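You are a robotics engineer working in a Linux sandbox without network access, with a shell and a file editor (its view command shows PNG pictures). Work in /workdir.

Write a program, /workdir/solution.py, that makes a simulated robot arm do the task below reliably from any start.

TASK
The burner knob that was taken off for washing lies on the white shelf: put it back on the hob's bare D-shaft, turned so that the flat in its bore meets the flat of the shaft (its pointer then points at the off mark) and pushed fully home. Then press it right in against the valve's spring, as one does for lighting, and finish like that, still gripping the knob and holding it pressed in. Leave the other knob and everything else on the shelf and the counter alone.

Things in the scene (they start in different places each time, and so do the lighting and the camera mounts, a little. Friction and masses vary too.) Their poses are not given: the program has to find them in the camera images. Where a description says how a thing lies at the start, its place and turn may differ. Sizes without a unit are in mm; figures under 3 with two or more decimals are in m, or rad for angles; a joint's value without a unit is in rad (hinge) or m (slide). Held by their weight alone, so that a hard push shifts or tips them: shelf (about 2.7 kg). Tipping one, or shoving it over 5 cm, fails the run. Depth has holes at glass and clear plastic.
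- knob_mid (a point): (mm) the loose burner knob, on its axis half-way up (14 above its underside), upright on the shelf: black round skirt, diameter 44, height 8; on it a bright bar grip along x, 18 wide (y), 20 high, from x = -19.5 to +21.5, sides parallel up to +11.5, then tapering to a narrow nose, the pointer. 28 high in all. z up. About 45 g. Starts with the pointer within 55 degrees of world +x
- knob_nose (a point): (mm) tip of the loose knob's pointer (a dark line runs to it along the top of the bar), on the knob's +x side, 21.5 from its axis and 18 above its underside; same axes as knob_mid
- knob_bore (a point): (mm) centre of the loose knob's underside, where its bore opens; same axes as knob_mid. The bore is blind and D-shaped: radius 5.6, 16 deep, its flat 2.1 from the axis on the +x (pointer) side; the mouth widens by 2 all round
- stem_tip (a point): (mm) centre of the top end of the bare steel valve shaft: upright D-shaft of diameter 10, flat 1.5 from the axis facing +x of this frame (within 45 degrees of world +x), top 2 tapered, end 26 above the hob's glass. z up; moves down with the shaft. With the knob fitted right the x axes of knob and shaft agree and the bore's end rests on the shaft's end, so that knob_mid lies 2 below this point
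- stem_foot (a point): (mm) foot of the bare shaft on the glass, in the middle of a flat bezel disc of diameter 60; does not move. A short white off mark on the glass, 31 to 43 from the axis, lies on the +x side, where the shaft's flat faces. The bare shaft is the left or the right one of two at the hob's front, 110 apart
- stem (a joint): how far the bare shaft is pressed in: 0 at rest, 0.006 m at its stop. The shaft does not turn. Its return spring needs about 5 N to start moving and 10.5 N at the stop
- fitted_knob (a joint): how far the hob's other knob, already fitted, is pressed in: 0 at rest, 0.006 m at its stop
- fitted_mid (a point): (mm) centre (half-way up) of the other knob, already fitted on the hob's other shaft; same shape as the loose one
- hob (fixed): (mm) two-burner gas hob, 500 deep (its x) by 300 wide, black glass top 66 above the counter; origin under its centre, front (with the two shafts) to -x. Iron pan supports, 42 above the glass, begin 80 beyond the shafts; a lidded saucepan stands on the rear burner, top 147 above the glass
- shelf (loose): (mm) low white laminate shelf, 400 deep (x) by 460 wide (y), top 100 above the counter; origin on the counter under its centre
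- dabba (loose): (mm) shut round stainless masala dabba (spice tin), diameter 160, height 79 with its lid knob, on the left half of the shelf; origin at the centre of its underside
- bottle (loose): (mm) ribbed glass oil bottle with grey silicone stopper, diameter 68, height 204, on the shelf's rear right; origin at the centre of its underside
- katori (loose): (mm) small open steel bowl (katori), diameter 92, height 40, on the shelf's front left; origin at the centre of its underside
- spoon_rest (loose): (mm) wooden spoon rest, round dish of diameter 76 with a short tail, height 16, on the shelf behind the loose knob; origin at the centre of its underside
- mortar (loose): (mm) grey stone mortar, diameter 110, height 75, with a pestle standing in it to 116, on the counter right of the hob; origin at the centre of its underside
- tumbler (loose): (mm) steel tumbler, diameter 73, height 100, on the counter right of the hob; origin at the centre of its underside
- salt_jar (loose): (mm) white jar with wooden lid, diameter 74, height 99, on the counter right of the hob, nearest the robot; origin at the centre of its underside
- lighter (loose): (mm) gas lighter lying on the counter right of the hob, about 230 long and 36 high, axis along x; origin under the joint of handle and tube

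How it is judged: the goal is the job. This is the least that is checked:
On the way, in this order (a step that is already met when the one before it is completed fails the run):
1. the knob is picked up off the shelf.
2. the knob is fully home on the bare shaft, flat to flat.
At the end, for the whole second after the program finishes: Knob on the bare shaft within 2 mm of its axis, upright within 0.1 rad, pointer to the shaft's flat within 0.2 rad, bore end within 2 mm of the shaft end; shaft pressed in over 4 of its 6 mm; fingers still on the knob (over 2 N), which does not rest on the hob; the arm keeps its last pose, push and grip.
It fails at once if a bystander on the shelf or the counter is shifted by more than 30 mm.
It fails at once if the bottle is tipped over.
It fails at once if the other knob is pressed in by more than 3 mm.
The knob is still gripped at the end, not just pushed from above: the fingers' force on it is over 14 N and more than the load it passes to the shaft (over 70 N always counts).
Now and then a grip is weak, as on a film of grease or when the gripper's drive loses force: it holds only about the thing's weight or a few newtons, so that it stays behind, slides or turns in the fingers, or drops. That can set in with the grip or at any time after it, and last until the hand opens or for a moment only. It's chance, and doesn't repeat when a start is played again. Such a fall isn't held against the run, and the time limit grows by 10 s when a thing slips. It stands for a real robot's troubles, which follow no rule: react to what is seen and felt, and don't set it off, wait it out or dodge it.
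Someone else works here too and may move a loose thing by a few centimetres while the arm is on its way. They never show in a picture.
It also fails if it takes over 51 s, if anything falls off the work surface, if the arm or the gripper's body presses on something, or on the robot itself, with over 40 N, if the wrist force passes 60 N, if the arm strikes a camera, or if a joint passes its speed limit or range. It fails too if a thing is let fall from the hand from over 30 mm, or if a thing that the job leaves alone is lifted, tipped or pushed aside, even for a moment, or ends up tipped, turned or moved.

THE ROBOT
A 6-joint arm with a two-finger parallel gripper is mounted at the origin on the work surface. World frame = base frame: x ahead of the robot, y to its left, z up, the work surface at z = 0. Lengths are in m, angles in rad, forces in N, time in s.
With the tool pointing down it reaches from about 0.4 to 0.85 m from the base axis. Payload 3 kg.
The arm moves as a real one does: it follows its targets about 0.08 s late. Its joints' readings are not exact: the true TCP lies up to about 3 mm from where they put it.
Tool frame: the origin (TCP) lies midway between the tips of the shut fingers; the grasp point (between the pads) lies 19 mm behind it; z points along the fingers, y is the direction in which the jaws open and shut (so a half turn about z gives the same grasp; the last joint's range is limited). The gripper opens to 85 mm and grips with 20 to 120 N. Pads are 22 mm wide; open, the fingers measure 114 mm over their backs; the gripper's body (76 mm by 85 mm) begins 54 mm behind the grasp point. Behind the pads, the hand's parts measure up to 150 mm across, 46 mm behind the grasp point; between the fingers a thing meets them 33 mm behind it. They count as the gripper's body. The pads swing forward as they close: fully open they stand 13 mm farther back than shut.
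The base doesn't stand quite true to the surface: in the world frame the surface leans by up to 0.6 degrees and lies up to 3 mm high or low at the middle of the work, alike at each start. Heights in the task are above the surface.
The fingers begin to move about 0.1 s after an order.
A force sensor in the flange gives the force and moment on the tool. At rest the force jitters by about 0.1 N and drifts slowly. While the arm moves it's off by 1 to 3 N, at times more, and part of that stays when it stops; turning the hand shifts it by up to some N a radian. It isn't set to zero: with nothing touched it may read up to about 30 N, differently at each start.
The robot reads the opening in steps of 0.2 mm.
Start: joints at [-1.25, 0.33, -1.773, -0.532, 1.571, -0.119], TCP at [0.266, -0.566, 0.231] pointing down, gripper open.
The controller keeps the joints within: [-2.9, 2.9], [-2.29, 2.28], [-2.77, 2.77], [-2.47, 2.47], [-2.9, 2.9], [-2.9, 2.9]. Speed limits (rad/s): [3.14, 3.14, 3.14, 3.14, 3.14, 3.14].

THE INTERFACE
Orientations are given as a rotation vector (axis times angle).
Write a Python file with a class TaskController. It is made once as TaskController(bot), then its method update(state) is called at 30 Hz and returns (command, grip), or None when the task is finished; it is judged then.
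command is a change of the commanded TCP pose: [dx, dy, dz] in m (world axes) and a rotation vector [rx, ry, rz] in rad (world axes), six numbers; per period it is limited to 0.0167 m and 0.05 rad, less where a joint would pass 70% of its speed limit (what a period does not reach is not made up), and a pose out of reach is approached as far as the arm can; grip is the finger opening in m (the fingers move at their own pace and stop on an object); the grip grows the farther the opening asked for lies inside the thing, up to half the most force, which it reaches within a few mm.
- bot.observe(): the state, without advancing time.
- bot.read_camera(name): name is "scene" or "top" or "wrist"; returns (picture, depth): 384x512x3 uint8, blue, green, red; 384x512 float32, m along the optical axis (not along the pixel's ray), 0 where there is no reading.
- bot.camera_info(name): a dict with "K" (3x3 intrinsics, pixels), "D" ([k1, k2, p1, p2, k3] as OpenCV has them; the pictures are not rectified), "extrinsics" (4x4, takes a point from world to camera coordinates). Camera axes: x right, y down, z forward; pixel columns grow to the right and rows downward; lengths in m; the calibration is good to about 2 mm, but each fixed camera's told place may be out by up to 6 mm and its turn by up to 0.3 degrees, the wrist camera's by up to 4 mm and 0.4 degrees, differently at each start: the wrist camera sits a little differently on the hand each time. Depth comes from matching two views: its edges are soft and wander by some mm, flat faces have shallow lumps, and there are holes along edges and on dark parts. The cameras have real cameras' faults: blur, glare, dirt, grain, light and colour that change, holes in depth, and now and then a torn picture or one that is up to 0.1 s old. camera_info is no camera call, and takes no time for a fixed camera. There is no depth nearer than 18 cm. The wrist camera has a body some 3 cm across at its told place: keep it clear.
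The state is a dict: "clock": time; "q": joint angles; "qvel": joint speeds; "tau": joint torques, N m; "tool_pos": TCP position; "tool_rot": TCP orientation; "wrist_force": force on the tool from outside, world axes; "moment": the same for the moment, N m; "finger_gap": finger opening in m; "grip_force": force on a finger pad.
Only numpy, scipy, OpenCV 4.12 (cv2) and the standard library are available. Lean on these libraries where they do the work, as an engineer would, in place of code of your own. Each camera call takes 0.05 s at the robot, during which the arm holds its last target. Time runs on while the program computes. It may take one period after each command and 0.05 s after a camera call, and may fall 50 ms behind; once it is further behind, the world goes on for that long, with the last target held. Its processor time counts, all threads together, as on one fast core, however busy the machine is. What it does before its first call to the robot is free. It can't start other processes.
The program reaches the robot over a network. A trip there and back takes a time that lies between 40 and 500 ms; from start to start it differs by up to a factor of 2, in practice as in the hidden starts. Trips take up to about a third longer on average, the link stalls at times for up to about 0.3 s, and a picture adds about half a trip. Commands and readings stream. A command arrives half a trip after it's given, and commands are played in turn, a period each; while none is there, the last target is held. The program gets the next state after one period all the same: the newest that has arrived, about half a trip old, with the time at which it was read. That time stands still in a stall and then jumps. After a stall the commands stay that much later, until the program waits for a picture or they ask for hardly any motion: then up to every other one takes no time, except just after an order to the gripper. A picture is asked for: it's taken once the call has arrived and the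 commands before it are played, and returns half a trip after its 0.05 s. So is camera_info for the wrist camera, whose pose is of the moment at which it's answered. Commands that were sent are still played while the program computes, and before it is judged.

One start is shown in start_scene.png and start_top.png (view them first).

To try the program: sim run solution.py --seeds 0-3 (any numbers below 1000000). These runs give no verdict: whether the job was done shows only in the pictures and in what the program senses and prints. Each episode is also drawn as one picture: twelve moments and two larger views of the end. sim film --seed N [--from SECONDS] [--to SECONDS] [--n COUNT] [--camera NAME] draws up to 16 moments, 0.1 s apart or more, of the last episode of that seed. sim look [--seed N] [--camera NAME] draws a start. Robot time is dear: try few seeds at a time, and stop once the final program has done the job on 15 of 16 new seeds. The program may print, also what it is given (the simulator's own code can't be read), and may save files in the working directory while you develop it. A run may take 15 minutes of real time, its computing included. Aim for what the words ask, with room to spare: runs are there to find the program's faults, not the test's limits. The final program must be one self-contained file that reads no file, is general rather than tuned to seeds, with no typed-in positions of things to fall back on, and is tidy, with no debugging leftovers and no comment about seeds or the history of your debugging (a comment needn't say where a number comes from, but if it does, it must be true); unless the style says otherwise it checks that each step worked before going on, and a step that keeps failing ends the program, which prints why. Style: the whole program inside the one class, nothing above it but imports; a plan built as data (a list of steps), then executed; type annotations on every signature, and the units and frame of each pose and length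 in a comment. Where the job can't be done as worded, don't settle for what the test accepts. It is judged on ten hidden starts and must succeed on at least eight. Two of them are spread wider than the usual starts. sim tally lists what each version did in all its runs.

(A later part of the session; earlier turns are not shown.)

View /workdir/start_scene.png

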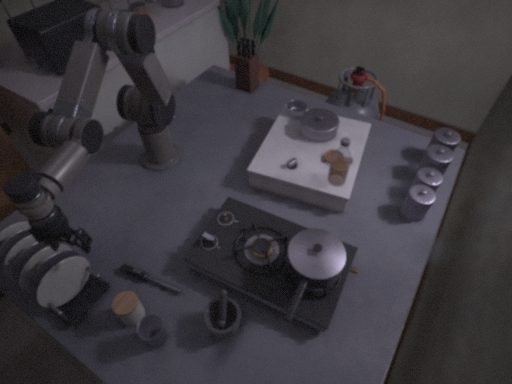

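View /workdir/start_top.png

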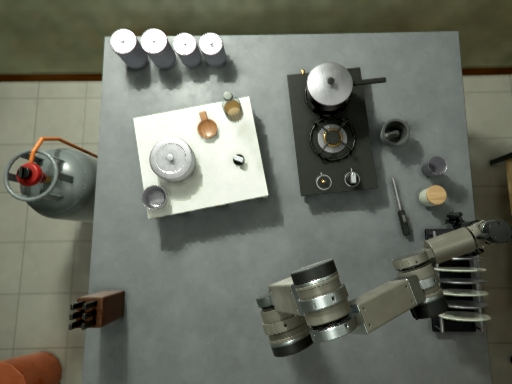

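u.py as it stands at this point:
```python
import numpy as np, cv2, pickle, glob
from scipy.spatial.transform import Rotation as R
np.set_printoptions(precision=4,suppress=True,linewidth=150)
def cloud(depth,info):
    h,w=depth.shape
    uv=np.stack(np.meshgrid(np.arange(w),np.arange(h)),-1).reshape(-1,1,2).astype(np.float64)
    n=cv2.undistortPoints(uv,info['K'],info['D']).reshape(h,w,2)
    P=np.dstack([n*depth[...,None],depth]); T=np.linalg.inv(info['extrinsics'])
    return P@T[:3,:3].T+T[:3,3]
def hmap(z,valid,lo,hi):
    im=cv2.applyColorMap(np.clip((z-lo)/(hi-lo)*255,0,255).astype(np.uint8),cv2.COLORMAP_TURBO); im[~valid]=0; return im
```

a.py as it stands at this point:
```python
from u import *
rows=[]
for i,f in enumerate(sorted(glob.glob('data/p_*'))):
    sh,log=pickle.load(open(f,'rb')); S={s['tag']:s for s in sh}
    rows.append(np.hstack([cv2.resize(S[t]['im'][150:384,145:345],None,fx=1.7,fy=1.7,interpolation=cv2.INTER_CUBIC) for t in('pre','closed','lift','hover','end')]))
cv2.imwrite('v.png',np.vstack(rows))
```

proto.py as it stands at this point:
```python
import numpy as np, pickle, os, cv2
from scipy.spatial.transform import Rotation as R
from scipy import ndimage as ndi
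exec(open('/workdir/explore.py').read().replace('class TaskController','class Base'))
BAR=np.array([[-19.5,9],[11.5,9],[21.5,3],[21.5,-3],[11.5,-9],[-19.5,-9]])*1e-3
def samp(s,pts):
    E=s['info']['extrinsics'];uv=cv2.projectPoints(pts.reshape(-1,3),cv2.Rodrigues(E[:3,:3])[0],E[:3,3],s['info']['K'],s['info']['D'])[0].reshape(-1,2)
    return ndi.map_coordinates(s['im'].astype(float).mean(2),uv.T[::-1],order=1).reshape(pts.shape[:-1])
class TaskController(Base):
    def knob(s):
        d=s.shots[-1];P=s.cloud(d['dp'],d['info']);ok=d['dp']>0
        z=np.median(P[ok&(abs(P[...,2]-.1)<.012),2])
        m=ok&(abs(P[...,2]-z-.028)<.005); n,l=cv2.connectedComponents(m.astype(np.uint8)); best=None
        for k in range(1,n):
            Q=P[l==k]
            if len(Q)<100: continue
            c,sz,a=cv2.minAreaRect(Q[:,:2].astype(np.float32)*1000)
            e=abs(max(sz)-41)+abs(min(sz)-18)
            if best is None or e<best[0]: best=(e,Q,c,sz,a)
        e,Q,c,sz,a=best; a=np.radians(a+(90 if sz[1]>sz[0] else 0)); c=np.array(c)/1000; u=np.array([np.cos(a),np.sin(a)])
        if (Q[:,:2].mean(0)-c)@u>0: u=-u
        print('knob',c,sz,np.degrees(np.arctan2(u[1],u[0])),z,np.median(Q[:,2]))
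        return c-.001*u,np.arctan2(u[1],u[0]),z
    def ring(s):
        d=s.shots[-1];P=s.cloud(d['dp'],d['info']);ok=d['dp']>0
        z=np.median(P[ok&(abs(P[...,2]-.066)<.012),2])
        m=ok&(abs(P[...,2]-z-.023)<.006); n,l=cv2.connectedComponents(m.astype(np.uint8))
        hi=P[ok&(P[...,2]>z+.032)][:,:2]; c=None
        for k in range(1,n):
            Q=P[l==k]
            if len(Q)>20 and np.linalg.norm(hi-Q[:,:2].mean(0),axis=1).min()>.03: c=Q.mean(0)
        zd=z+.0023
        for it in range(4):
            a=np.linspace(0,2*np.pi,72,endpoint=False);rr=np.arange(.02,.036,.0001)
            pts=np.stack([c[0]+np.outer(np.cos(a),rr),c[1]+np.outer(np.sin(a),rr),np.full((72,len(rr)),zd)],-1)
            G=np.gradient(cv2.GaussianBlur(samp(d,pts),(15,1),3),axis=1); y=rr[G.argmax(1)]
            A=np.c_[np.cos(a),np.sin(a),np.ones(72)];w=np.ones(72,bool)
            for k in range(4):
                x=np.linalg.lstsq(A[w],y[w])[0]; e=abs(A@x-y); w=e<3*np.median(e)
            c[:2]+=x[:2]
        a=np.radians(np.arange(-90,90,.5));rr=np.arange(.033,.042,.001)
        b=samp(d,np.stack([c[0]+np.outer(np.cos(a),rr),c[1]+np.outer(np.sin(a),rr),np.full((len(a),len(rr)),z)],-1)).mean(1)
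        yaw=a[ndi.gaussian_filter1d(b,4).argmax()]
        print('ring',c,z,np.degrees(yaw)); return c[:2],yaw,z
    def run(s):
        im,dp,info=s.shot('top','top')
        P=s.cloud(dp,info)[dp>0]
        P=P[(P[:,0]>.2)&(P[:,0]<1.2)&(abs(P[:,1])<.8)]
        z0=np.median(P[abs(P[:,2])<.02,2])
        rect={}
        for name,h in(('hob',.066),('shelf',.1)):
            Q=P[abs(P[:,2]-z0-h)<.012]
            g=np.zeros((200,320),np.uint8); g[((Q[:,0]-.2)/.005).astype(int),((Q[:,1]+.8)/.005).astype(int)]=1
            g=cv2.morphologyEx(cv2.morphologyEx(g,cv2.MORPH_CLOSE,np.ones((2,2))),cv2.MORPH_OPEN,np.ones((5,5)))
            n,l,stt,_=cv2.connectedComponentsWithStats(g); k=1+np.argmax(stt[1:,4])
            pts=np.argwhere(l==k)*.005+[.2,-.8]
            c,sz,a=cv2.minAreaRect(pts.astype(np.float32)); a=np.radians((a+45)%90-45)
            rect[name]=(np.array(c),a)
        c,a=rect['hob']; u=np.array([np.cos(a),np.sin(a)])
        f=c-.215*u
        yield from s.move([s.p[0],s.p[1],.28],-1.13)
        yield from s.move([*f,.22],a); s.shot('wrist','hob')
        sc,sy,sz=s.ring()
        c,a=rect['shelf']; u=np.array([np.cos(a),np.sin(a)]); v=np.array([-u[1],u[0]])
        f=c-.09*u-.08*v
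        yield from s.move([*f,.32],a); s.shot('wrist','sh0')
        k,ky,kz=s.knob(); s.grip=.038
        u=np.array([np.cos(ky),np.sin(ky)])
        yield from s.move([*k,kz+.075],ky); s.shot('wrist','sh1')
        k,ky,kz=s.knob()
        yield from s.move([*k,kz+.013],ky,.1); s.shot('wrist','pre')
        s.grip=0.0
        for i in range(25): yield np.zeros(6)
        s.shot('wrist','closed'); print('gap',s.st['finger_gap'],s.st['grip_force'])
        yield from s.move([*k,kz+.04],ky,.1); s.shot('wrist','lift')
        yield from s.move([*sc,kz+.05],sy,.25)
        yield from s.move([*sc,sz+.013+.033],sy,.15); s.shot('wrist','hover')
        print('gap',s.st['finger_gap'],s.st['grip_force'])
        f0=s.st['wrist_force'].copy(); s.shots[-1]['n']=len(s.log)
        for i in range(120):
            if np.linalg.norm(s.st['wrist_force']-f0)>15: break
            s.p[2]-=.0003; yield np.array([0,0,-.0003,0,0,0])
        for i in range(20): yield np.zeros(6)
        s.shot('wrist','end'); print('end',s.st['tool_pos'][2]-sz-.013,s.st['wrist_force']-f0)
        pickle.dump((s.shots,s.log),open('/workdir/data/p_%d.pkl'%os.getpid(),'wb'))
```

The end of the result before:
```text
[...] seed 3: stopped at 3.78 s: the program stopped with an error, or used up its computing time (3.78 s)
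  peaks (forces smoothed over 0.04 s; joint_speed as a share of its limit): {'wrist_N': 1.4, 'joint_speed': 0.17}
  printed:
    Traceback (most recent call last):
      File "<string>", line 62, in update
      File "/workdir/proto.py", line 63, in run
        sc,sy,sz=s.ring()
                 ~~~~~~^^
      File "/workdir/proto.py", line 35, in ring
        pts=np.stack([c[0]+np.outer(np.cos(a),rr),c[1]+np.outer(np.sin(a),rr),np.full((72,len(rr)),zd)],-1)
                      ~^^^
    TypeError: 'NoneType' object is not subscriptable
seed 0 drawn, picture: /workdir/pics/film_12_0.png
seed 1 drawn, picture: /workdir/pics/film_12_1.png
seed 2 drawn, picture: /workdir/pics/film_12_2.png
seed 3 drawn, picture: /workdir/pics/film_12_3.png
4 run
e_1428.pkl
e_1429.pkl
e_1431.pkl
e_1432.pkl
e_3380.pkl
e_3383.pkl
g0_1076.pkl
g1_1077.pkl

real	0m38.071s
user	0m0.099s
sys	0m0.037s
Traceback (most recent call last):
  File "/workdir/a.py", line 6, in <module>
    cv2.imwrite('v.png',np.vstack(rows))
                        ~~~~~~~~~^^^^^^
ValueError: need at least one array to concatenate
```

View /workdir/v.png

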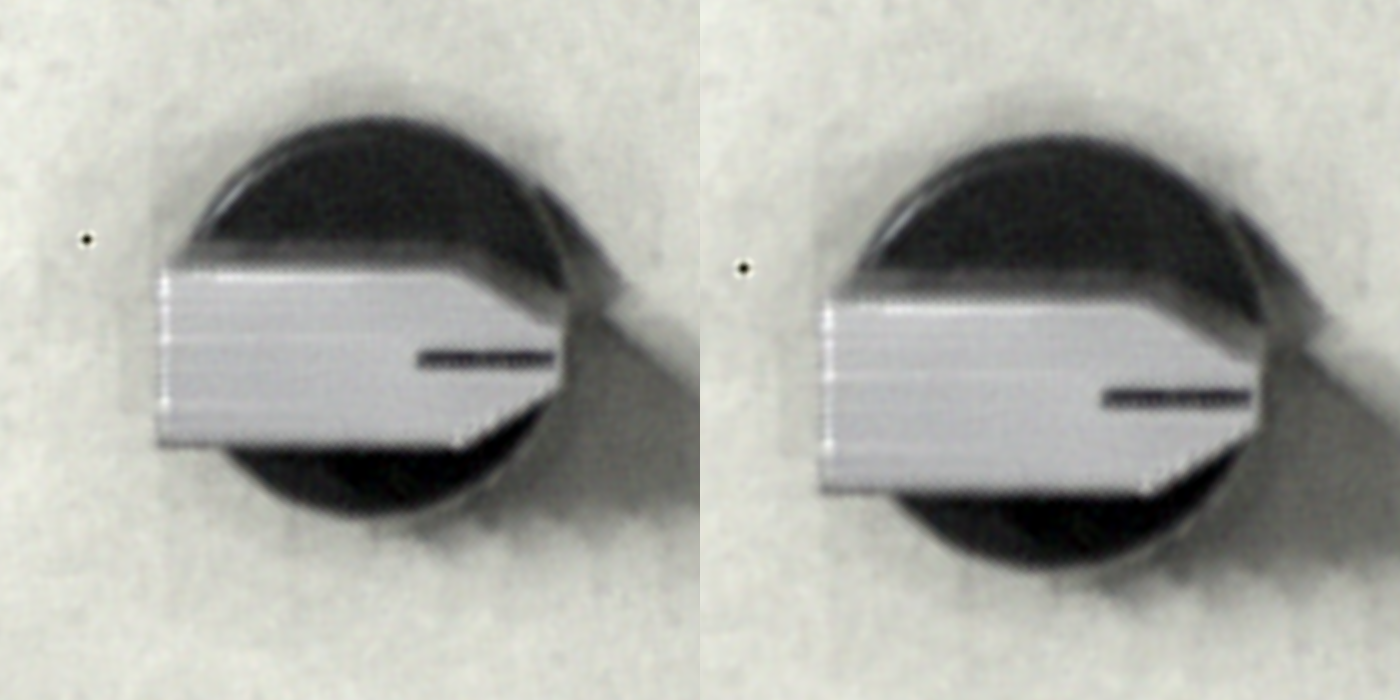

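```bash
cd /workdir; python3 - <<'E'
s=open('proto.py').read()
a=s.index("        m=ok&(abs(P[...,2]-z-.023)"); b=s.index("        zd=z+.0023")
s=s[:a]+'''        hi=P[ok&(abs(P[...,2]-z-.038)<.005)][:,:2]; hi=hi[np.linalg.norm(hi-d['st']['tool_pos'][:2],axis=1)<.1]; o=d['st']['tool_pos'][:2]
        g=np.arange(-.12,.12,.001); X,Y=np.meshgrid(o[0]+g,o[1]+g,indexing='ij'); im=samp(d,np.dstack([X,Y,0*X+z+.0023])).astype(np.float32)
        r=np.hypot(*np.mgrid[-33:34,-33:34]); sc=cv2.matchTemplate(im,(abs(r-27.7)<2).astype(np.float32),cv2.TM_CCOEFF_NORMED,mask=(r>20).astype(np.float32)*(r<34))
        for k in range(2):
            i,j=np.unravel_index(sc.argmax(),sc.shape); q=np.array([X[i+33,j+33],Y[i+33,j+33],z]); print(sc.max(),q); sc[max(0,i-40):i+40,max(0,j-40):j+40]=0
            if np.linalg.norm(hi-q[:2],axis=1).min()>.03: c=q
'''+s[b:]
s=s.replace("s.move([*f,.22],a)","s.move([*f,.19],a)")
open('proto.py','w').write(s)
E
cat > t.py <<'E'
from u import *
import proto
for f in sorted(glob.glob('data/e_*')):
    sh,log=pickle.load(open(f,'rb')); S={s['tag']:s for s in sh}
    c=proto.TaskController(None)
    for t in('hob0','hob1'): c.shots=[S[t]]; c.ring()
    c.shots=[S['sh0']]; c.knob()
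E
python3 t.py
```

```text
nan [ 0.4518 -0.1354  0.0692]
nan [ 0.4518 -0.0764  0.0692]
ring [ 0.4492 -0.0751  0.0692] 0.06915452558863994 -90.0
nan [ 0.4325 -0.1734  0.0681]
nan [ 0.4325 -0.0894  0.0681]
ring [ 0.4322 -0.0884  0.0681] 0.06807080854975239 -90.0
knob [0.4869 0.2533] (18.174591064453125, 40.67185592651367) -46.227241516113274 0.1004481051235235 0.12832450006787124
0.84688705 [ 0.5101 -0.0633  0.068 ]
0.5261266 [ 0.5251 -0.1723  0.068 ]
ring [ 0.5103 -0.0637  0.068 ] 0.06800599047902661 2.0
0.82628053 [ 0.5096 -0.0651  0.0668]
0.4041414 [ 0.5236 -0.1731  0.0668]
ring [ 0.5089 -0.0647  0.0668] 0.0667658243542239 1.5000000000000002
knob [0.5313 0.298 ] (40.348575592041016, 17.952098846435547) 38.34855651855469 0.09885247087737895 0.12669335326097475
0.8512403 [ 0.4838 -0.1357  0.0714]
0.48680088 [ 0.4858 -0.2457  0.0714]
ring [ 0.4835 -0.1364  0.0714] 0.07136753488966266 -21.5
0.8737803 [ 0.4824 -0.1372  0.0699]
0.42258385 [ 0.4844 -0.2462  0.0699]
ring [ 0.4823 -0.1372  0.0699] 0.06985655342413252 -21.5
knob [0.5908 0.1937] (17.910497665405273, 41.177066802978516) -88.80618929862977 0.10182362964671093 0.1296206269632873
0.84040534 [ 0.5037 -0.0994  0.067 ]
0.4802637 [ 0.4897 -0.2084  0.067 ]
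ring [ 0.504 -0.1    0.067] 0.06703647866225004 -37.5
0.82225776 [ 0.5023 -0.1001  0.066 ]
0.33794633 [ 0.4883 -0.2091  0.066 ]
ring [ 0.5025 -0.1004  0.066 ] 0.06596141200347785 -37.5
knob [0.407  0.2944] (41.803001403808594, 19.057165145874023) -162.84832954406738 0.09800051646590807 0.12549215818644865
0.8857113 [ 0.5618 -0.0701  0.0638]
0.4940246 [ 0.5478 -0.1791  0.0638]
ring [ 0.5614 -0.0701  0.0638] 0.06379638618306854 -29.000000000000004
0.89394295 [ 0.5604 -0.0714  0.0627]
0.43607605 [ 0.5464 -0.1804  0.0627]
ring [ 0.5602 -0.0715  0.0627] 0.06265228768717049 -29.000000000000004
knob [0.6003 0.1835] (41.178672790527344, 17.913711547851562) -147.26410293579102 0.09484474111588412 0.12289118088422943
0.822211 [ 0.5406 -0.155   0.0651]
0.40292925 [ 0.5486 -0.045   0.0651]
ring [ 0.5409 -0.155   0.0651] 0.06513093322948849 -34.5
0.81328714 [ 0.5401 -0.1559  0.0642]
0.34537584 [ 0.5471 -0.0459  0.0642]
ring [ 0.5395 -0.1559  0.0642] 0.06419449380269418 -35.0
knob [0.5556 0.2853] (38.44322967529297, 19.892366409301758) 19.974584579467773 0.09554492331376452 0.12388709155401512
```

```bash
cd /workdir; python3 - <<'E'
s=open('proto.py').read()
s=s.replace("0*X+z+.0023])).astype(np.float32)","0*X+z+.0023])).astype(np.float32); im+=np.random.randn(*im.shape).astype(np.float32)*3")
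s=s.replace("        if (Q[:,:2].mean(0)-c)@u>0: u=-u\n","""        v=np.array([-u[1],u[0]]); sc=[]
        for sg in(1,-1):
            xs,ys=np.meshgrid(np.arange(.008,.016,.001)*sg,np.arange(-.005,.0051,.0005))
            pr=samp(d,np.dstack([c+xs[...,None]*u+ys[...,None]*v,0*xs+z+.028])).mean(1); sc.append((np.minimum(pr[:-8],pr[8:])/pr[4:-4]).max())
        print(sc)
        if sc[1]>sc[0]: u=-u
""")
open('proto.py','w').write(s)
E
python3 t.py | grep -v '^0'
```

```text
ring [ 0.5363 -0.098   0.0692] 0.06915452558863994 8.5
ring [ 0.5351 -0.0993  0.0681] 0.06807080854975239 8.0
[np.float64(1.003751612767121), np.float64(2.2329908510730063)]
knob [0.4869 0.2533] (18.174591064453125, 40.67185592651367) -46.227241516113274 0.1004481051235235 0.12832450006787124
ring [ 0.5103 -0.0637  0.068 ] 0.06800599047902661 2.0
ring [ 0.5089 -0.0647  0.0668] 0.0667658243542239 1.5000000000000002
[np.float64(2.674033647049661), np.float64(1.0909863146523096)]
knob [0.5313 0.298 ] (40.348575592041016, 17.952098846435547) 38.34855651855469 0.09885247087737895 0.12669335326097475
ring [ 0.4835 -0.1364  0.0714] 0.07136753488966266 -21.5
ring [ 0.4823 -0.1372  0.0699] 0.06985655342413252 -21.5
[np.float64(1.016248863619861), np.float64(2.9987276364379323)]
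knob [0.5908 0.1937] (17.910497665405273, 41.177066802978516) -88.80618929862977 0.10182362964671093 0.1296206269632873
ring [ 0.504 -0.1    0.067] 0.06703647866225004 -37.5
ring [ 0.5025 -0.1004  0.066 ] 0.06596141200347785 -37.5
[np.float64(2.3767620709934274), np.float64(1.0177631184903309)]
knob [0.407  0.2944] (41.803001403808594, 19.057165145874023) 17.151670455932617 0.09800051646590807 0.12549215818644865
ring [ 0.5614 -0.0701  0.0638] 0.06379638618306854 -29.000000000000004
ring [ 0.5602 -0.0715  0.0627] 0.06265228768717049 -29.000000000000004
[np.float64(3.002596867679043), np.float64(1.0590669515755906)]
knob [0.6003 0.1835] (41.178672790527344, 17.913711547851562) 32.735897064208984 0.09484474111588412 0.12289118088422943
ring [ 0.5409 -0.155   0.0651] 0.06513093322948849 -34.5
ring [ 0.5395 -0.1559  0.0642] 0.06419449380269418 -35.0
[np.float64(3.717338500279505), np.float64(1.0225766384553479)]
knob [0.5556 0.2853] (38.44322967529297, 19.892366409301758) 19.974584579467773 0.09554492331376452 0.12388709155401512
```

```bash
cd /workdir; time sim run proto.py --seeds 0-3; python3 a.py
```

View /workdir/v.png

```text
seed 0: ran (21.83 s, 0.1 s of it while the program computed)
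  peaks (forces smoothed over 0.04 s; joint_speed as a share of its limit): {'wrist_N': 42.49, 'joint_speed': 0.38}
  printed:
    0.8653098 [ 0.53597879 -0.09845179  0.06896234]
    0.558856 [ 0.51997879 -0.20745179  0.06896234]
    ring [ 0.53624776 -0.09855146  0.06896234] 0.06896234372400839 8.0
    [np.float64(1.007108786418114), np.float64(2.2152407981262576)]
    knob [0.4866691  0.25357428] (18.377513885498047, 40.130340576171875) -50.894321441650405 0.1002858922710399 0.12799849651618947
    [np.float64(1.0), np.float64(3.115213424461134)]
    knob [0.48707581 0.25208112] (18.835811614990234, 42.597679138183594) -50.185089111328125 0.09990819601695947 0.12769063397215705
    gap 0.016351 61.21393371373415
    gap 0.016351 60.22885266691446
    end 0.0032844392411464623 [-14.24458066   7.72319954  39.64022205]
seed 1: ran (22.75 s, 0.08 s of it while the program computed)
  peaks (forces smoothed over 0.04 s; joint_speed as a share of its limit): {'wrist_N': 16.02, 'joint_speed': 0.28}
  printed:
    0.86203 [ 0.51023732 -0.06406536  0.0678824 ]
    0.43943495 [ 0.52523732 -0.17306536  0.0678824 ]
    ring [ 0.51037097 -0.06387631  0.0678824 ] 0.0678824029550193 2.0
    [np.float64(2.8443851708045242), np.float64(1.0886673755619094)]
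    knob [0.53127344 0.29769348] (40.686519622802734, 17.535432815551758) 34.29631042480469 0.09883436298790182 0.12656578178549982
    [np.float64(18.14094603407963), np.float64(1.0587691738274427)]
    knob [0.5299491  0.29563556] (43.19480895996094, 18.134132385253906) 37.98643493652344 0.09819749776932574 0.1263429723225461
    gap 0.016351 62.01529361307621
    gap 0.016351 60.66425755620003
    end 0.00716073028700946 [ -6.13672274 -13.48992491   6.59851705]
seed 2: ran (20.97 s, 0.09 s of it while the program computed)
  peaks (forces smoothed over 0.04 s; joint_speed as a share of its limit): {'wrist_N': 20.57, 'joint_speed': 0.3}
  printed:
    0.8221203 [ 0.50377625 -0.10006292  0.06716104]
    0.37926507 [ 0.48977625 -0.20906292  0.06716104]
    ring [ 0.50413942 -0.09995319  0.06716104] 0.06716104464111314 -37.5
    [np.float64(2.560312463356024), np.float64(1.014843813910091)]
    knob [0.40739914 0.29443881] (42.01546096801758, 19.446613311767578) 19.111246109008793 0.09809511293769296 0.12558917056262997
    [np.float64(3.557108507968578), np.float64(1.0599842251200227)]
    knob [0.40645969 0.29323437] (43.397335052490234, 18.045562744140625) 18.162986755371094 0.09776688429415242 0.12561865130545455
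    gap 0.016548 61.05014696717262
    gap 0.016351 60.31647674739361
    end 0.013859105426262964 [-6.32222615 14.63820998  0.01695773]
seed 3: ran (22.18 s, 0.14 s of it while the program computed)
  peaks (forces smoothed over 0.04 s; joint_speed as a share of its limit): {'wrist_N': 29.79, 'joint_speed': 0.42}
  printed:
    0.8464162 [ 0.48286073 -0.13630418  0.07057897]
    0.43231562 [ 0.48586073 -0.24630418  0.07057897]
    ring [ 0.4833245  -0.13665346  0.07057897] 0.07057897368372487 -21.5
    [np.float64(1.0259209992734966), np.float64(3.0131395124755698)]
    knob [0.59094135 0.19409702] (17.34994125366211, 40.45075988769531) -89.14851623773576 0.10181859320408765 0.1294875357474719
    [np.float64(1.0071515770213424), np.float64(6.128310988390534)]
    knob [0.5903244  0.19026222] (41.945011138916016, 18.374164581298828) -90.88453674316408 0.10115390368104149 0.12887099187213083
    gap 0.016153999999999998 61.81859322823584
    gap 0.016153999999999998 60.54175875149667
    end 0.0035283589059267022 [-7.36380593  2.62430756 29.89583655]
seed 0 drawn, picture: /workdir/pics/film_16_0.png
seed 1 drawn, picture: /workdir/pics/film_16_1.png
seed 2 drawn, picture: /workdir/pics/film_16_2.png
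seed 3 drawn, picture: /workdir/pics/film_16_3.png
4 run

real	1m14.279s
user	0m0.044s
sys	0m0.023s
```

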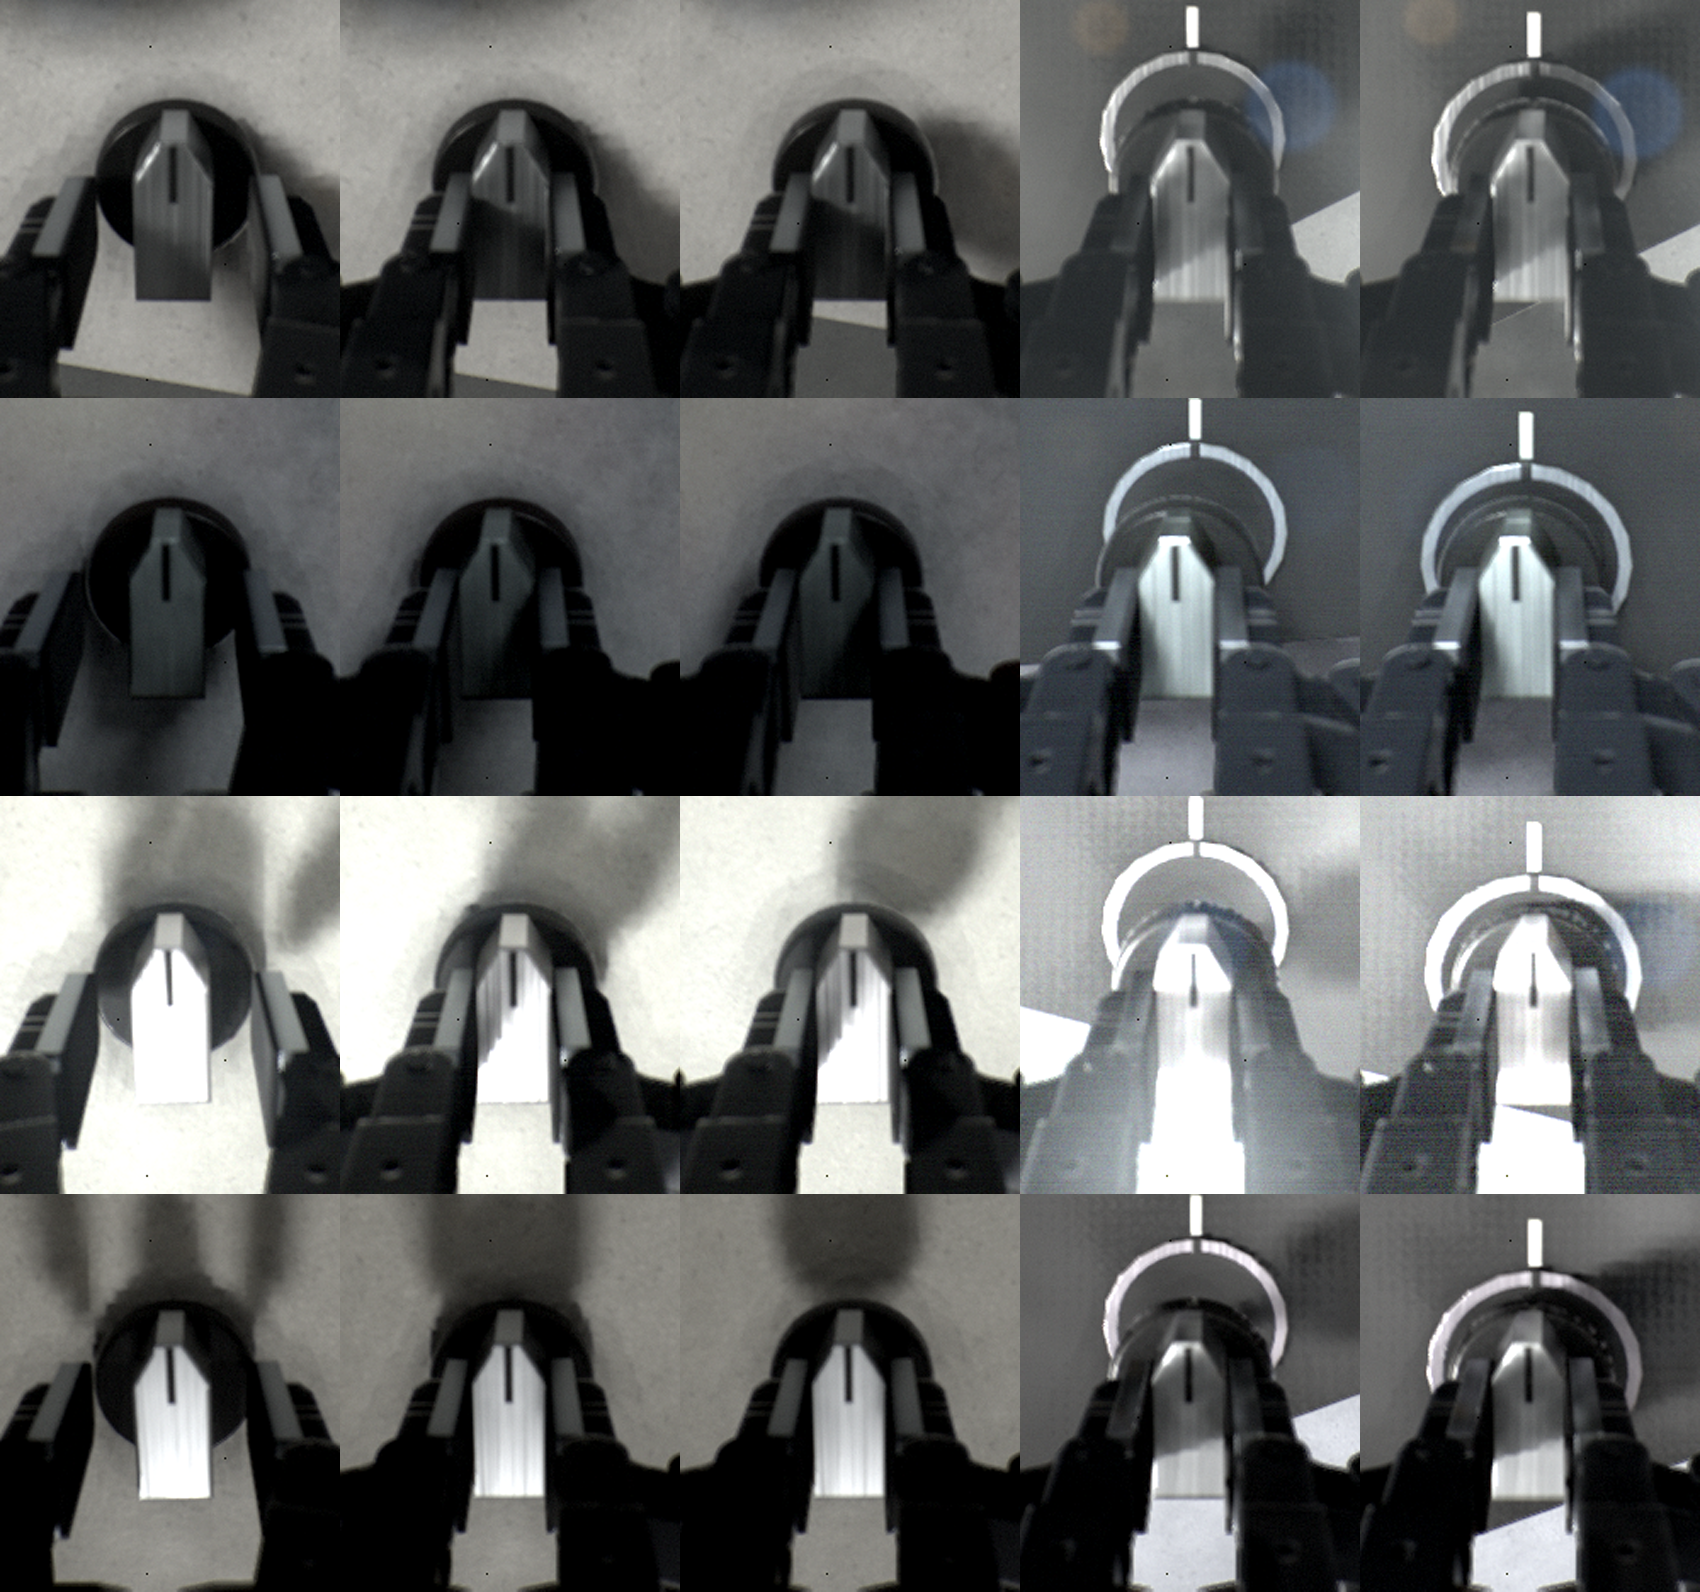

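```bash
cd /workdir; cat > b.py <<'E'
from u import *
for i,f in enumerate(sorted(glob.glob('data/p_*'))):
    sh,log=pickle.load(open(f,'rb')); S={s['tag']:s for s in sh}
    n=S['hover']['n']; f0=log[n-1][0]['wrist_force']; m0=log[n-1][0]['moment'];p0=log[n-1][1]
    print(f)
    if i==2:
        for st,p in log:
            if S['pre']['st']['clock']-.05<st['clock']<S['closed']['st']['clock']: print('%.2f %.4f %.1f'%(st['clock'],st['finger_gap'],st['grip_force']),st['wrist_force'])
    for st,p in log[n::3]: print('%.2f'%st['clock'],'%.1f'%((p-p0)[2]*1e3),((st['tool_pos']-p0)*1e3).round(1),(st['wrist_force']-f0).round(1),(st['moment']-m0).round(2),round(st['grip_force'],1))
E
python3 b.py
```

```text
data/p_10713.pkl
16.53 -0.3 [ 0.1 -0.5  0.5] [ 0.7  0.2 -0.3] [-0.    0.    0.01] 60.3
16.62 -1.2 [ 0.1 -0.5  0.5] [ 0.6  0.3 -0.5] [-0.    0.01  0.01] 60.3
16.73 -2.1 [ 0.3 -0.5  0.6] [ 0.9 -0.1  0. ] [ 0.   -0.02  0.01] 60.3
16.83 -3.0 [ 0.2 -0.5 -0.4] [ 0.8 -0.  -0.4] [ 0.   -0.01  0.01] 60.3
16.93 -3.9 [ 0.2 -0.5 -1.4] [ 0.2 -0.4 -0.2] [ 0.   -0.    0.01] 60.3
17.02 -4.8 [ 0.1 -0.5 -2.3] [ 0.7 -0.  -0.8] [-0.   -0.01  0.01] 60.3
17.13 -5.7 [ 0.1 -0.5 -3.4] [ 0.4  0.  -0.9] [ 0. -0.  0.] 60.3
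17.23 -6.6 [ 0.1 -0.5 -4.2] [ 0.5  0.5 -0.7] [ 0. -0.  0.] 60.3
17.32 -7.5 [ 0.1 -0.5 -5.1] [ 0.5  0.5 -0.7] [ 0.   -0.01  0.  ] 60.3
17.43 -8.4 [ 0.1 -0.5 -6.1] [ 0.3 -0.  -0.7] [ 0.   -0.01  0.  ] 60.3
17.53 -9.3 [ 0.1 -0.5 -7. ] [ 0.7  0.2 -1. ] [ 0.   -0.01  0.  ] 60.3
17.62 -10.2 [ 0.1 -0.5 -7.9] [ 0.6 -0.1 -0.5] [ 0.   -0.    0.01] 60.3
17.73 -11.1 [ 0.2 -0.4 -8.7] [-0.4  2.4  2.7] [0.54 0.16 0.01] 60.7
17.83 -12.0 [ 0.3  0.  -9.6] [-1.4  4.1  4.3] [0.81 0.4  0.  ] 60.9
17.93 -12.9 [  0.3   0.  -10.4] [-2.   4.1  5. ] [0.88 0.42 0.01] 61.0
18.03 -13.8 [  0.3   0.  -11.4] [-2.1  4.1  6.3] [0.93 0.51 0.01] 61.1
18.12 -14.7 [  0.4   0.  -12.2] [-2.5  4.9  6.9] [0.97 0.6  0.01] 61.2
18.23 -15.6 [  0.4   0.  -13.1] [-2.5  5.1  7.8] [1.03 0.7  0.01] 61.3
18.33 -16.5 [  0.4   0.  -14. ] [-3.1  6.4  8.2] [1.25 0.77 0.01] 61.4
18.43 -17.4 [  0.4   0.  -14.8] [-4.   6.5  9.3] [1.29 0.85 0.02] 61.5
18.53 -18.3 [  0.4   0.  -15.7] [-4.1  6.7  9.3] [1.33 0.96 0.01] 61.6
18.63 -18.6 [  0.3   0.5 -16.8] [-6.5 11.3  9.3] [2.28 1.46 0.01] 61.6
18.73 -18.6 [  0.1   0.9 -17.9] [-8.8 13.2 13.2] [2.71 2.   0.03] 62.0
18.82 -18.6 [ -0.3   1.3 -18.7] [-5.1 13.6 -0.7] [2.66 1.18 0.03] 60.3
18.93 -18.6 [ -0.5   1.4 -19.1] [-6.4 14.6 -0.5] [2.91 1.42 0.03] 60.3
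18.97 -18.6 [ -0.6   1.4 -19.1] [-6.4 15.  -0.1] [2.91 1.43 0.03] 60.3
18.97 -18.6 [ -0.6   1.4 -19.1] [-6.4 15.  -0.1] [2.91 1.43 0.03] 60.3
19.23 -18.6 [ -0.6   1.4 -19.1] [-6.3 14.6  0. ] [2.9  1.43 0.03] 60.3
data/p_10714.pkl
17.32 -0.3 [ 0.3 -0.2  0.7] [ 0.2 -0.1  0.1] [-0.01  0.   -0.  ] 60.7
17.42 -1.2 [ 0.3 -0.2  0.6] [ 0.   0.1 -0.1] [-0.01 -0.   -0.  ] 60.7
17.51 -2.1 [ 0.2 -0.2  0.5] [ 0.3 -0.1 -0.4] [-0.01 -0.   -0.01] 60.7
17.62 -3.0 [ 0.2 -0.2 -0.4] [-0.   0.1 -0.1] [-0.    0.    0.01] 60.7
17.71 -3.9 [ 0.2 -0.2 -1.2] [ 0.2  0.2 -0.4] [0. 0. 0.] 60.7
17.81 -4.8 [ 0.2 -0.2 -2.2] [0.2 0.1 0.2] [-0. -0. -0.] 60.7
17.91 -5.7 [ 0.2 -0.2 -3. ] [0.4 0.1 0.1] [-0. -0.  0.] 60.7
18.01 -6.6 [ 0.2 -0.2 -3.9] [-0.   0.2 -0. ] [-0.    0.    0.01] 60.7
18.11 -7.5 [ 0.2 -0.2 -4.8] [0.4 0.2 0. ] [-0.   -0.    0.01] 60.7
18.21 -8.4 [ 0.2 -0.2 -5.7] [ 0.1 -0.1 -0.2] [-0.01 -0.   -0.01] 60.7
18.31 -9.3 [ 0.2 -0.2 -6.6] [ 0.4 -0.5 -0. ] [-0.   -0.01 -0.01] 60.7
18.42 -10.2 [ 0.2 -0.2 -7.6] [-0.1 -0.4  0.2] [-0. -0. -0.] 60.7
18.52 -11.1 [ 0.2 -0.2 -8.5] [ 0.  -0.2  0.4] [-0.   -0.   -0.01] 60.7
18.61 -12.0 [ 0.2 -0.5 -9.2] [ 0.2 -0.5  0.5] [-0.13 -0.   -0.01] 60.7
18.71 -12.9 [ 0.3 -0.8 -9.9] [-0.7 -3.3  3.6] [-0.57  0.19 -0.01] 61.1
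18.81 -13.8 [  0.3  -1.  -10.7] [-1.4 -5.4  4.7] [-1.09  0.37 -0.01] 61.3
18.92 -14.7 [  0.3  -1.  -11.7] [-2.  -6.4  5.7] [-1.23  0.46 -0.01] 61.4
19.01 -15.6 [  0.3  -1.1 -12.5] [-2.5 -7.   6.5] [-1.37  0.56 -0.02] 61.5
19.11 -16.5 [  0.4  -1.1 -13.3] [-3.3 -7.6  6.9] [-1.45  0.68 -0.03] 61.6
19.22 -17.4 [  0.3  -1.4 -14.2] [-3.  -8.   7.5] [-1.57  0.69 -0.01] 61.6
19.32 -18.3 [  0.3  -1.5 -15.1] [-3.  -8.4  7.8] [-1.7   0.77 -0.02] 61.7
19.41 -19.2 [  0.3  -1.5 -15.9] [-3.5 -8.7  8.3] [-1.78  0.86 -0.02] 61.7
19.51 -20.1 [  0.2  -1.7 -16.9] [ -2.3 -11.1   1. ] [-2.26  0.6  -0.02] 60.9
19.62 -21.0 [ -0.1  -1.9 -18.2] [ -2.9 -12.7   2.7] [-2.58  0.59 -0.02] 61.0
19.71 -21.9 [ -0.1  -1.9 -19. ] [ -3.1 -13.3   2.8] [-2.61  0.61 -0.02] 61.0
19.82 -22.8 [ -0.1  -2.  -20. ] [ -2.8 -13.4   2.7] [-2.65  0.62 -0.02] 61.0
19.92 -23.7 [ -0.1  -2.  -20.9] [ -3.  -13.6   2.9] [-2.68  0.63 -0.02] 61.1
20.01 -24.6 [ -0.1  -2.  -21.7] [ -3.1 -13.5   2.7] [-2.71  0.65 -0.02] 61.1
20.12 -25.5 [ -0.1  -2.  -22.7] [ -3.4 -13.4   2.8] [-2.74  0.66 -0.02] 61.1
20.22 -26.4 [ -0.1  -2.1 -23.5] [ -4.3 -13.1   5. ] [-2.69  0.86 -0.03] 61.3
20.32 -26.7 [ -0.1  -2.1 -24.4] [ -5.2 -13.4   5.2] [-2.67  1.05 -0.03] 61.4
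20.42 -26.7 [ -0.1  -2.1 -25.2] [ -5.3 -13.1   5.9] [-2.68  1.17 -0.03] 61.5
20.51 -26.7 [ -0.1  -2.1 -25.8] [ -5.5 -13.4   6.5] [-2.7   1.2  -0.03] 61.6
20.62 -26.7 [ -0.1  -2.1 -25.8] [ -6.2 -13.7   6.8] [-2.69  1.24 -0.03] 61.6
20.71 -26.7 [ -0.1  -2.1 -25.8] [ -5.7 -13.5   6.4] [-2.69  1.24 -0.04] 61.6
20.82 -26.7 [ -0.   -2.1 -25.8] [ -5.9 -13.7   6.7] [-2.69  1.24 -0.04] 61.6
20.92 -26.7 [ -0.1  -2.1 -25.8] [ -6.1 -13.5   6.6] [-2.69  1.24 -0.04] 61.6
data/p_10715.pkl
10.07 0.0380 0.0 [-0.4273  4.9659 -8.0268]
10.11 0.0380 0.0 [-0.4504  5.1878 -8.2106]
10.14 0.0380 0.0 [-0.3933  5.1921 -8.2245]
10.18 0.0380 0.0 [ 0.067   4.9507 -8.2573]
10.21 0.0380 0.0 [-0.0514  5.1498 -8.4689]
10.24 0.0380 0.0 [ 0.0051  4.948  -8.067 ]
10.28 0.0345 0.0 [-0.0362  4.8915 -8.3059]
10.31 0.0297 0.0 [-0.1432  4.8221 -8.7169]
10.34 0.0246 0.0 [-0.0384  5.023  -8.4394]
10.38 0.0197 0.0 [ 0.0721  5.0776 -8.1639]
10.41 0.0164 61.8 [-0.8895  5.0071  4.9825]
10.44 0.0164 61.2 [-1.0999  5.1295 -0.807 ]
10.47 0.0164 61.2 [-0.9781  4.6427 -0.7582]
10.51 0.0164 61.2 [-0.9426  5.0935 -0.7391]
10.54 0.0164 61.2 [-0.8375  5.0386 -0.7841]
10.57 0.0164 61.2 [-1.2436  4.8883 -0.764 ]
10.61 0.0164 61.2 [-1.1114  4.8009 -0.9773]
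10.64 0.0164 61.2 [-1.2438  4.7954 -0.9685]
10.68 0.0164 61.2 [-1.0815  5.091  -0.7466]
10.71 0.0164 61.2 [-1.0746  4.9176 -1.0602]
10.74 0.0164 61.2 [-0.9323  4.7623 -0.7753]
10.78 0.0164 61.2 [-0.8306  5.1028 -0.8283]
10.81 0.0164 61.2 [-0.9856  4.9342 -0.6585]
10.84 0.0164 61.2 [-0.8135  5.0161 -0.8155]
10.88 0.0164 61.2 [-0.8155  4.9954 -0.7359]
15.91 -0.3 [ 0.2 -0.4  0.5] [ 0.2  0.9 -0.6] [ 0.01 -0.01 -0.  ] 60.2
16.01 -1.2 [ 0.2 -0.4  0.5] [ 0.3  0.6 -0.4] [ 0.01 -0.01  0.01] 60.2
16.11 -2.1 [ 0.3 -0.4  0.3] [ 0.2  0.5 -0.5] [ 0.02 -0.01  0.  ] 60.2
16.21 -3.0 [ 0.2 -0.4 -0.7] [ 0.1  0.2 -0.7] [ 0.01 -0.    0.  ] 60.2
16.31 -3.9 [ 0.2 -0.4 -1.7] [ 0.  -0.  -0.2] [ 0.02  0.   -0.  ] 60.2
16.40 -4.8 [ 0.2 -0.4 -2.6] [-0.5  0.2 -0.3] [0.01 0.01 0.  ] 60.2
16.51 -5.7 [ 0.1 -0.4 -3.6] [ 0.2  0.8 -0.4] [ 0.02 -0.01 -0.  ] 60.2
16.61 -6.6 [ 0.2 -0.1 -4.1] [ 0.4  0.7 -0.6] [ 0.03 -0.01 -0.  ] 60.2
16.71 -7.5 [ 0.2 -0.1 -4.8] [ 0.2  1.  -0.2] [0.02 0.   0.  ] 60.2
16.81 -8.4 [ 0.2 -0.1 -5.8] [-0.1  1.  -0.5] [ 0.01 -0.01  0.  ] 60.2
16.91 -9.3 [ 0.2 -0.1 -6.7] [ 0.6  0.4 -0.2] [ 0.   -0.   -0.01] 60.2
17.01 -10.2 [ 0.2 -0.1 -7.6] [ 0.4  0.1 -0.2] [-0.    0.   -0.01] 60.2
17.11 -11.1 [ 0.2 -0.1 -8.5] [0.2 0.7 0.4] [0.01 0.   0.  ] 60.2
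17.21 -12.0 [ 0.2 -0.1 -9.4] [ 0.4  0.5 -0.5] [ 0.01  0.01 -0.  ] 60.2
17.31 -12.9 [  0.2  -0.1 -10.3] [-0.3  0.4 -0.5] [ 0.01 -0.01 -0.  ] 60.2
17.41 -13.8 [  0.3  -0.1 -11.1] [ 1.1  0.4 -0.3] [ 0.02 -0.14  0.  ] 60.3
17.51 -14.7 [  0.4  -0.1 -11.9] [ 1.7 -0.  -0.3] [ 0.04 -0.33  0.  ] 60.3
17.61 -15.6 [  0.4  -0.2 -12.8] [ 2.   1.1 -0.2] [ 0.06 -0.46 -0.  ] 60.3
17.71 -16.5 [  0.4  -0.1 -13.7] [ 2.2  0.5 -0.2] [ 0.08 -0.58 -0.01] 60.3
17.81 -17.4 [  0.4  -0.1 -14.6] [3.1 1.1 0. ] [ 0.11 -0.67 -0.  ] 60.3
17.91 -18.3 [  0.4  -0.1 -15.5] [ 3.6  1.3 -0. ] [ 0.13 -0.77 -0.01] 60.3
18.01 -19.2 [  0.4  -0.1 -16.4] [4.1 1.1 0.7] [ 0.14 -0.86 -0.01] 60.3
18.11 -20.1 [  0.4  -0.1 -17.3] [4.8 1.3 0.6] [ 0.16 -0.94 -0.02] 60.3
18.21 -21.0 [  0.4  -0.1 -18.2] [4.6 1.2 0.3] [ 0.17 -1.03 -0.01] 60.3
18.31 -21.9 [  0.4  -0.1 -19.1] [5.3 0.8 1. ] [ 0.16 -1.07 -0.01] 60.3
18.41 -22.8 [  0.4  -0.1 -20. ] [5.4 1.  0.8] [ 0.16 -1.07 -0.01] 60.3
18.51 -23.7 [  0.4  -0.1 -20.9] [5.4 1.3 0.9] [ 0.17 -1.08 -0.01] 60.3
18.61 -24.6 [  0.4  -0.1 -21.8] [5.3 1.1 0.8] [ 0.17 -1.09 -0.02] 60.3
18.71 -25.5 [  0.4  -0.1 -22.7] [5.6 1.5 0.9] [ 0.18 -1.1  -0.02] 60.3
18.81 -26.4 [  0.5  -0.2 -23.5] [2.8 2.2 5.1] [ 0.28 -0.5  -0.01] 60.8
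18.91 -27.3 [  0.5  -0.2 -24.4] [3.2 1.4 5.5] [ 0.23 -0.54 -0.01] 60.9
19.01 -28.2 [  0.5  -0.2 -25.2] [2.1 1.2 5.9] [ 0.23 -0.4  -0.01] 60.9
19.11 -29.1 [  0.5  -0.2 -26.1] [1.7 1.1 7.3] [ 0.23 -0.29 -0.01] 61.0
19.21 -30.0 [  0.5  -0.2 -27. ] [0.9 1.6 7.8] [ 0.24 -0.17 -0.01] 61.1
19.31 -30.9 [  0.5  -0.2 -27.8] [0.2 1.6 8.5] [ 0.24 -0.04 -0.  ] 61.2
19.41 -31.8 [  0.5  -0.2 -28.7] [-0.5  1.6  9.3] [ 0.24  0.08 -0.  ] 61.3
19.51 -32.7 [  0.7  -0.3 -29.3] [-1.9  1.3 16.1] [ 0.21  0.42 -0.  ] 62.1
19.61 -32.7 [  1.3  -0.4 -29.5] [-4.1  4.3 24.9] [0.71 0.93 0.01] 63.3
19.71 -32.7 [  1.8  -0.4 -29.7] [-12.2   6.   37.5] [1.18 2.49 0.02] 64.8
19.81 -32.7 [  1.9  -0.4 -29.7] [-14.3   7.8  39.3] [1.48 3.05 0.02] 65.1
19.91 -32.7 [  1.9  -0.4 -29.7] [-14.7   7.7  39.2] [1.48 3.04 0.02] 65.1
20.01 -32.7 [  1.9  -0.4 -29.7] [-14.9   7.8  39.1] [1.48 3.04 0.01] 65.1
20.11 -32.7 [  1.9  -0.4 -29.7] [-14.4   7.5  39.4] [1.48 3.04 0.01] 65.1
data/p_10717.pkl
16.38 -0.3 [ 0.1 -0.6  0.8] [ 0.3 -0.2  0.6] [-0.01 -0.    0.  ] 60.5
16.48 -1.2 [ 0.2 -0.3  0.7] [ 0.3 -0.1  1. ] [-0.    0.    0.01] 60.5
16.58 -2.1 [ 0.5 -0.4  0.2] [-0.3 -0.   0.6] [0.   0.   0.01] 60.5
16.68 -3.0 [ 0.  -0.2 -1. ] [-0.3 -0.3  0.5] [-0.    0.01  0.  ] 60.5
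16.78 -3.9 [ 0.  -0.2 -2. ] [ 0.1 -0.1  0.4] [-0.  0. -0.] 60.5
16.88 -4.8 [ 0.1 -0.3 -2.9] [-0.2 -0.   0.1] [-0.01  0.    0.  ] 60.5
16.98 -5.7 [ 0.1 -0.3 -3.8] [-0.2 -0.1  0.7] [-0. -0.  0.] 60.5
17.07 -6.6 [ 0.1 -0.3 -4.6] [0.1 0.2 0.9] [ 0.   -0.    0.01] 60.5
17.18 -7.5 [ 0.1 -0.3 -5.5] [0.6 0.5 0.5] [-0.   -0.01  0.01] 60.5
17.28 -8.4 [ 0.1 -0.3 -6.4] [ 0.4 -0.1  0.1] [ 0.   -0.01  0.01] 60.5
17.38 -9.3 [ 0.1 -0.3 -7.3] [-0.  -0.   0.7] [ 0.   -0.    0.01] 60.5
17.48 -10.2 [ 0.1 -0.3 -8.2] [ 0.1 -0.   0.7] [ 0.   -0.01  0.  ] 60.5
17.58 -11.1 [ 0.1 -0.3 -9.1] [0.1 0.2 0.5] [-0.   -0.    0.01] 60.5
17.68 -12.0 [  0.1  -0.3 -10. ] [0.5 0.2 1.1] [-0.   -0.    0.01] 60.5
17.78 -12.9 [  0.1  -0.3 -10.9] [0.5 0.3 0.6] [ 0.   -0.01  0.  ] 60.5
17.88 -13.8 [  0.2  -0.3 -11.8] [ 1.  -0.   0.5] [-0.04 -0.11  0.  ] 60.5
17.98 -14.7 [  0.2  -0.3 -12.6] [ 1.2 -0.3  0.8] [-0.07 -0.18  0.  ] 60.5
18.07 -15.6 [  0.2  -0.3 -13.5] [ 1.3 -0.2  1. ] [-0.08 -0.22  0.  ] 60.6
18.18 -16.5 [  0.2  -0.3 -14.5] [ 2.  -1.1  0.9] [-0.11 -0.28 -0.  ] 60.6
18.28 -17.4 [  0.2  -0.3 -15.3] [ 2.2 -0.8  1.1] [-0.12 -0.32  0.  ] 60.6
18.38 -18.3 [  0.2  -0.3 -16.2] [ 2.6 -1.2  1.5] [-0.14 -0.37 -0.  ] 60.6
18.48 -19.2 [  0.2  -0.3 -17.1] [ 2.7 -0.9  1. ] [-0.16 -0.4  -0.  ] 60.6
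18.58 -20.1 [  0.2  -0.3 -18.1] [ 2.9 -1.4  0.8] [-0.19 -0.45 -0.  ] 60.6
18.68 -21.0 [  0.2  -0.3 -19. ] [ 2.8 -0.9  1. ] [-0.21 -0.48 -0.01] 60.6
18.78 -21.9 [  0.2  -0.3 -19.9] [ 3.  -1.2  0.9] [-0.24 -0.52 -0.  ] 60.6
18.88 -22.8 [  0.2  -0.3 -20.8] [ 3.4 -1.   1. ] [-0.27 -0.55 -0.  ] 60.6
18.98 -23.7 [  0.2  -0.3 -21.7] [ 3.1 -1.3  1.6] [-0.31 -0.58 -0.  ] 60.6
19.07 -24.6 [  0.2  -0.3 -22.5] [ 3.5 -1.5  1.2] [-0.34 -0.62 -0.  ] 60.6
19.18 -25.5 [  0.3  -0.4 -23.2] [ 0.6 -0.7  5.7] [-0.12 -0.05 -0.  ] 61.0
19.28 -26.4 [  0.3  -0.4 -24.2] [ 0.6 -1.2  6.6] [-0.18 -0.11 -0.  ] 61.2
19.38 -27.3 [  0.3  -0.4 -25.1] [ 0.2 -1.2  7.4] [-0.17  0.01 -0.  ] 61.2
19.48 -28.2 [  0.3  -0.4 -26. ] [-0.2 -1.   7.9] [-0.15  0.11  0.  ] 61.3
19.57 -29.1 [  0.3  -0.4 -26.8] [-0.6 -0.8  8.7] [-0.13  0.21  0.  ] 61.4
19.68 -30.0 [  0.4  -0.4 -27.7] [-1.2 -0.4 10. ] [-0.11  0.33  0.  ] 61.5
19.78 -30.9 [  0.4  -0.4 -28.5] [-1.4 -1.  10.4] [-0.08  0.41  0.  ] 61.6
19.88 -31.8 [  0.6  -0.5 -29.2] [-3.5  0.8 17.1] [0.11 0.8  0.01] 62.5
19.98 -31.8 [  1.1  -0.7 -29.4] [-6.   2.7 26.5] [0.43 1.27 0.01] 63.5
20.08 -31.8 [  1.4  -0.9 -29.5] [-7.8  2.6 30.4] [ 0.41  1.68 -0.01] 64.1
20.18 -31.8 [  1.4  -0.9 -29.5] [-7.8  2.1 29.8] [ 0.4   1.68 -0.01] 64.0
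20.27 -31.8 [  1.4  -0.9 -29.5] [-7.9  2.6 30. ] [ 0.4   1.69 -0.01] 64.0
20.38 -31.8 [  1.4  -0.9 -29.5] [-7.9  2.6 29.9] [ 0.41  1.68 -0.01] 64.0
20.48 -31.8 [  1.4  -0.9 -29.5] [-7.9  2.2 29.7] [ 0.4   1.69 -0.01] 64.0
```

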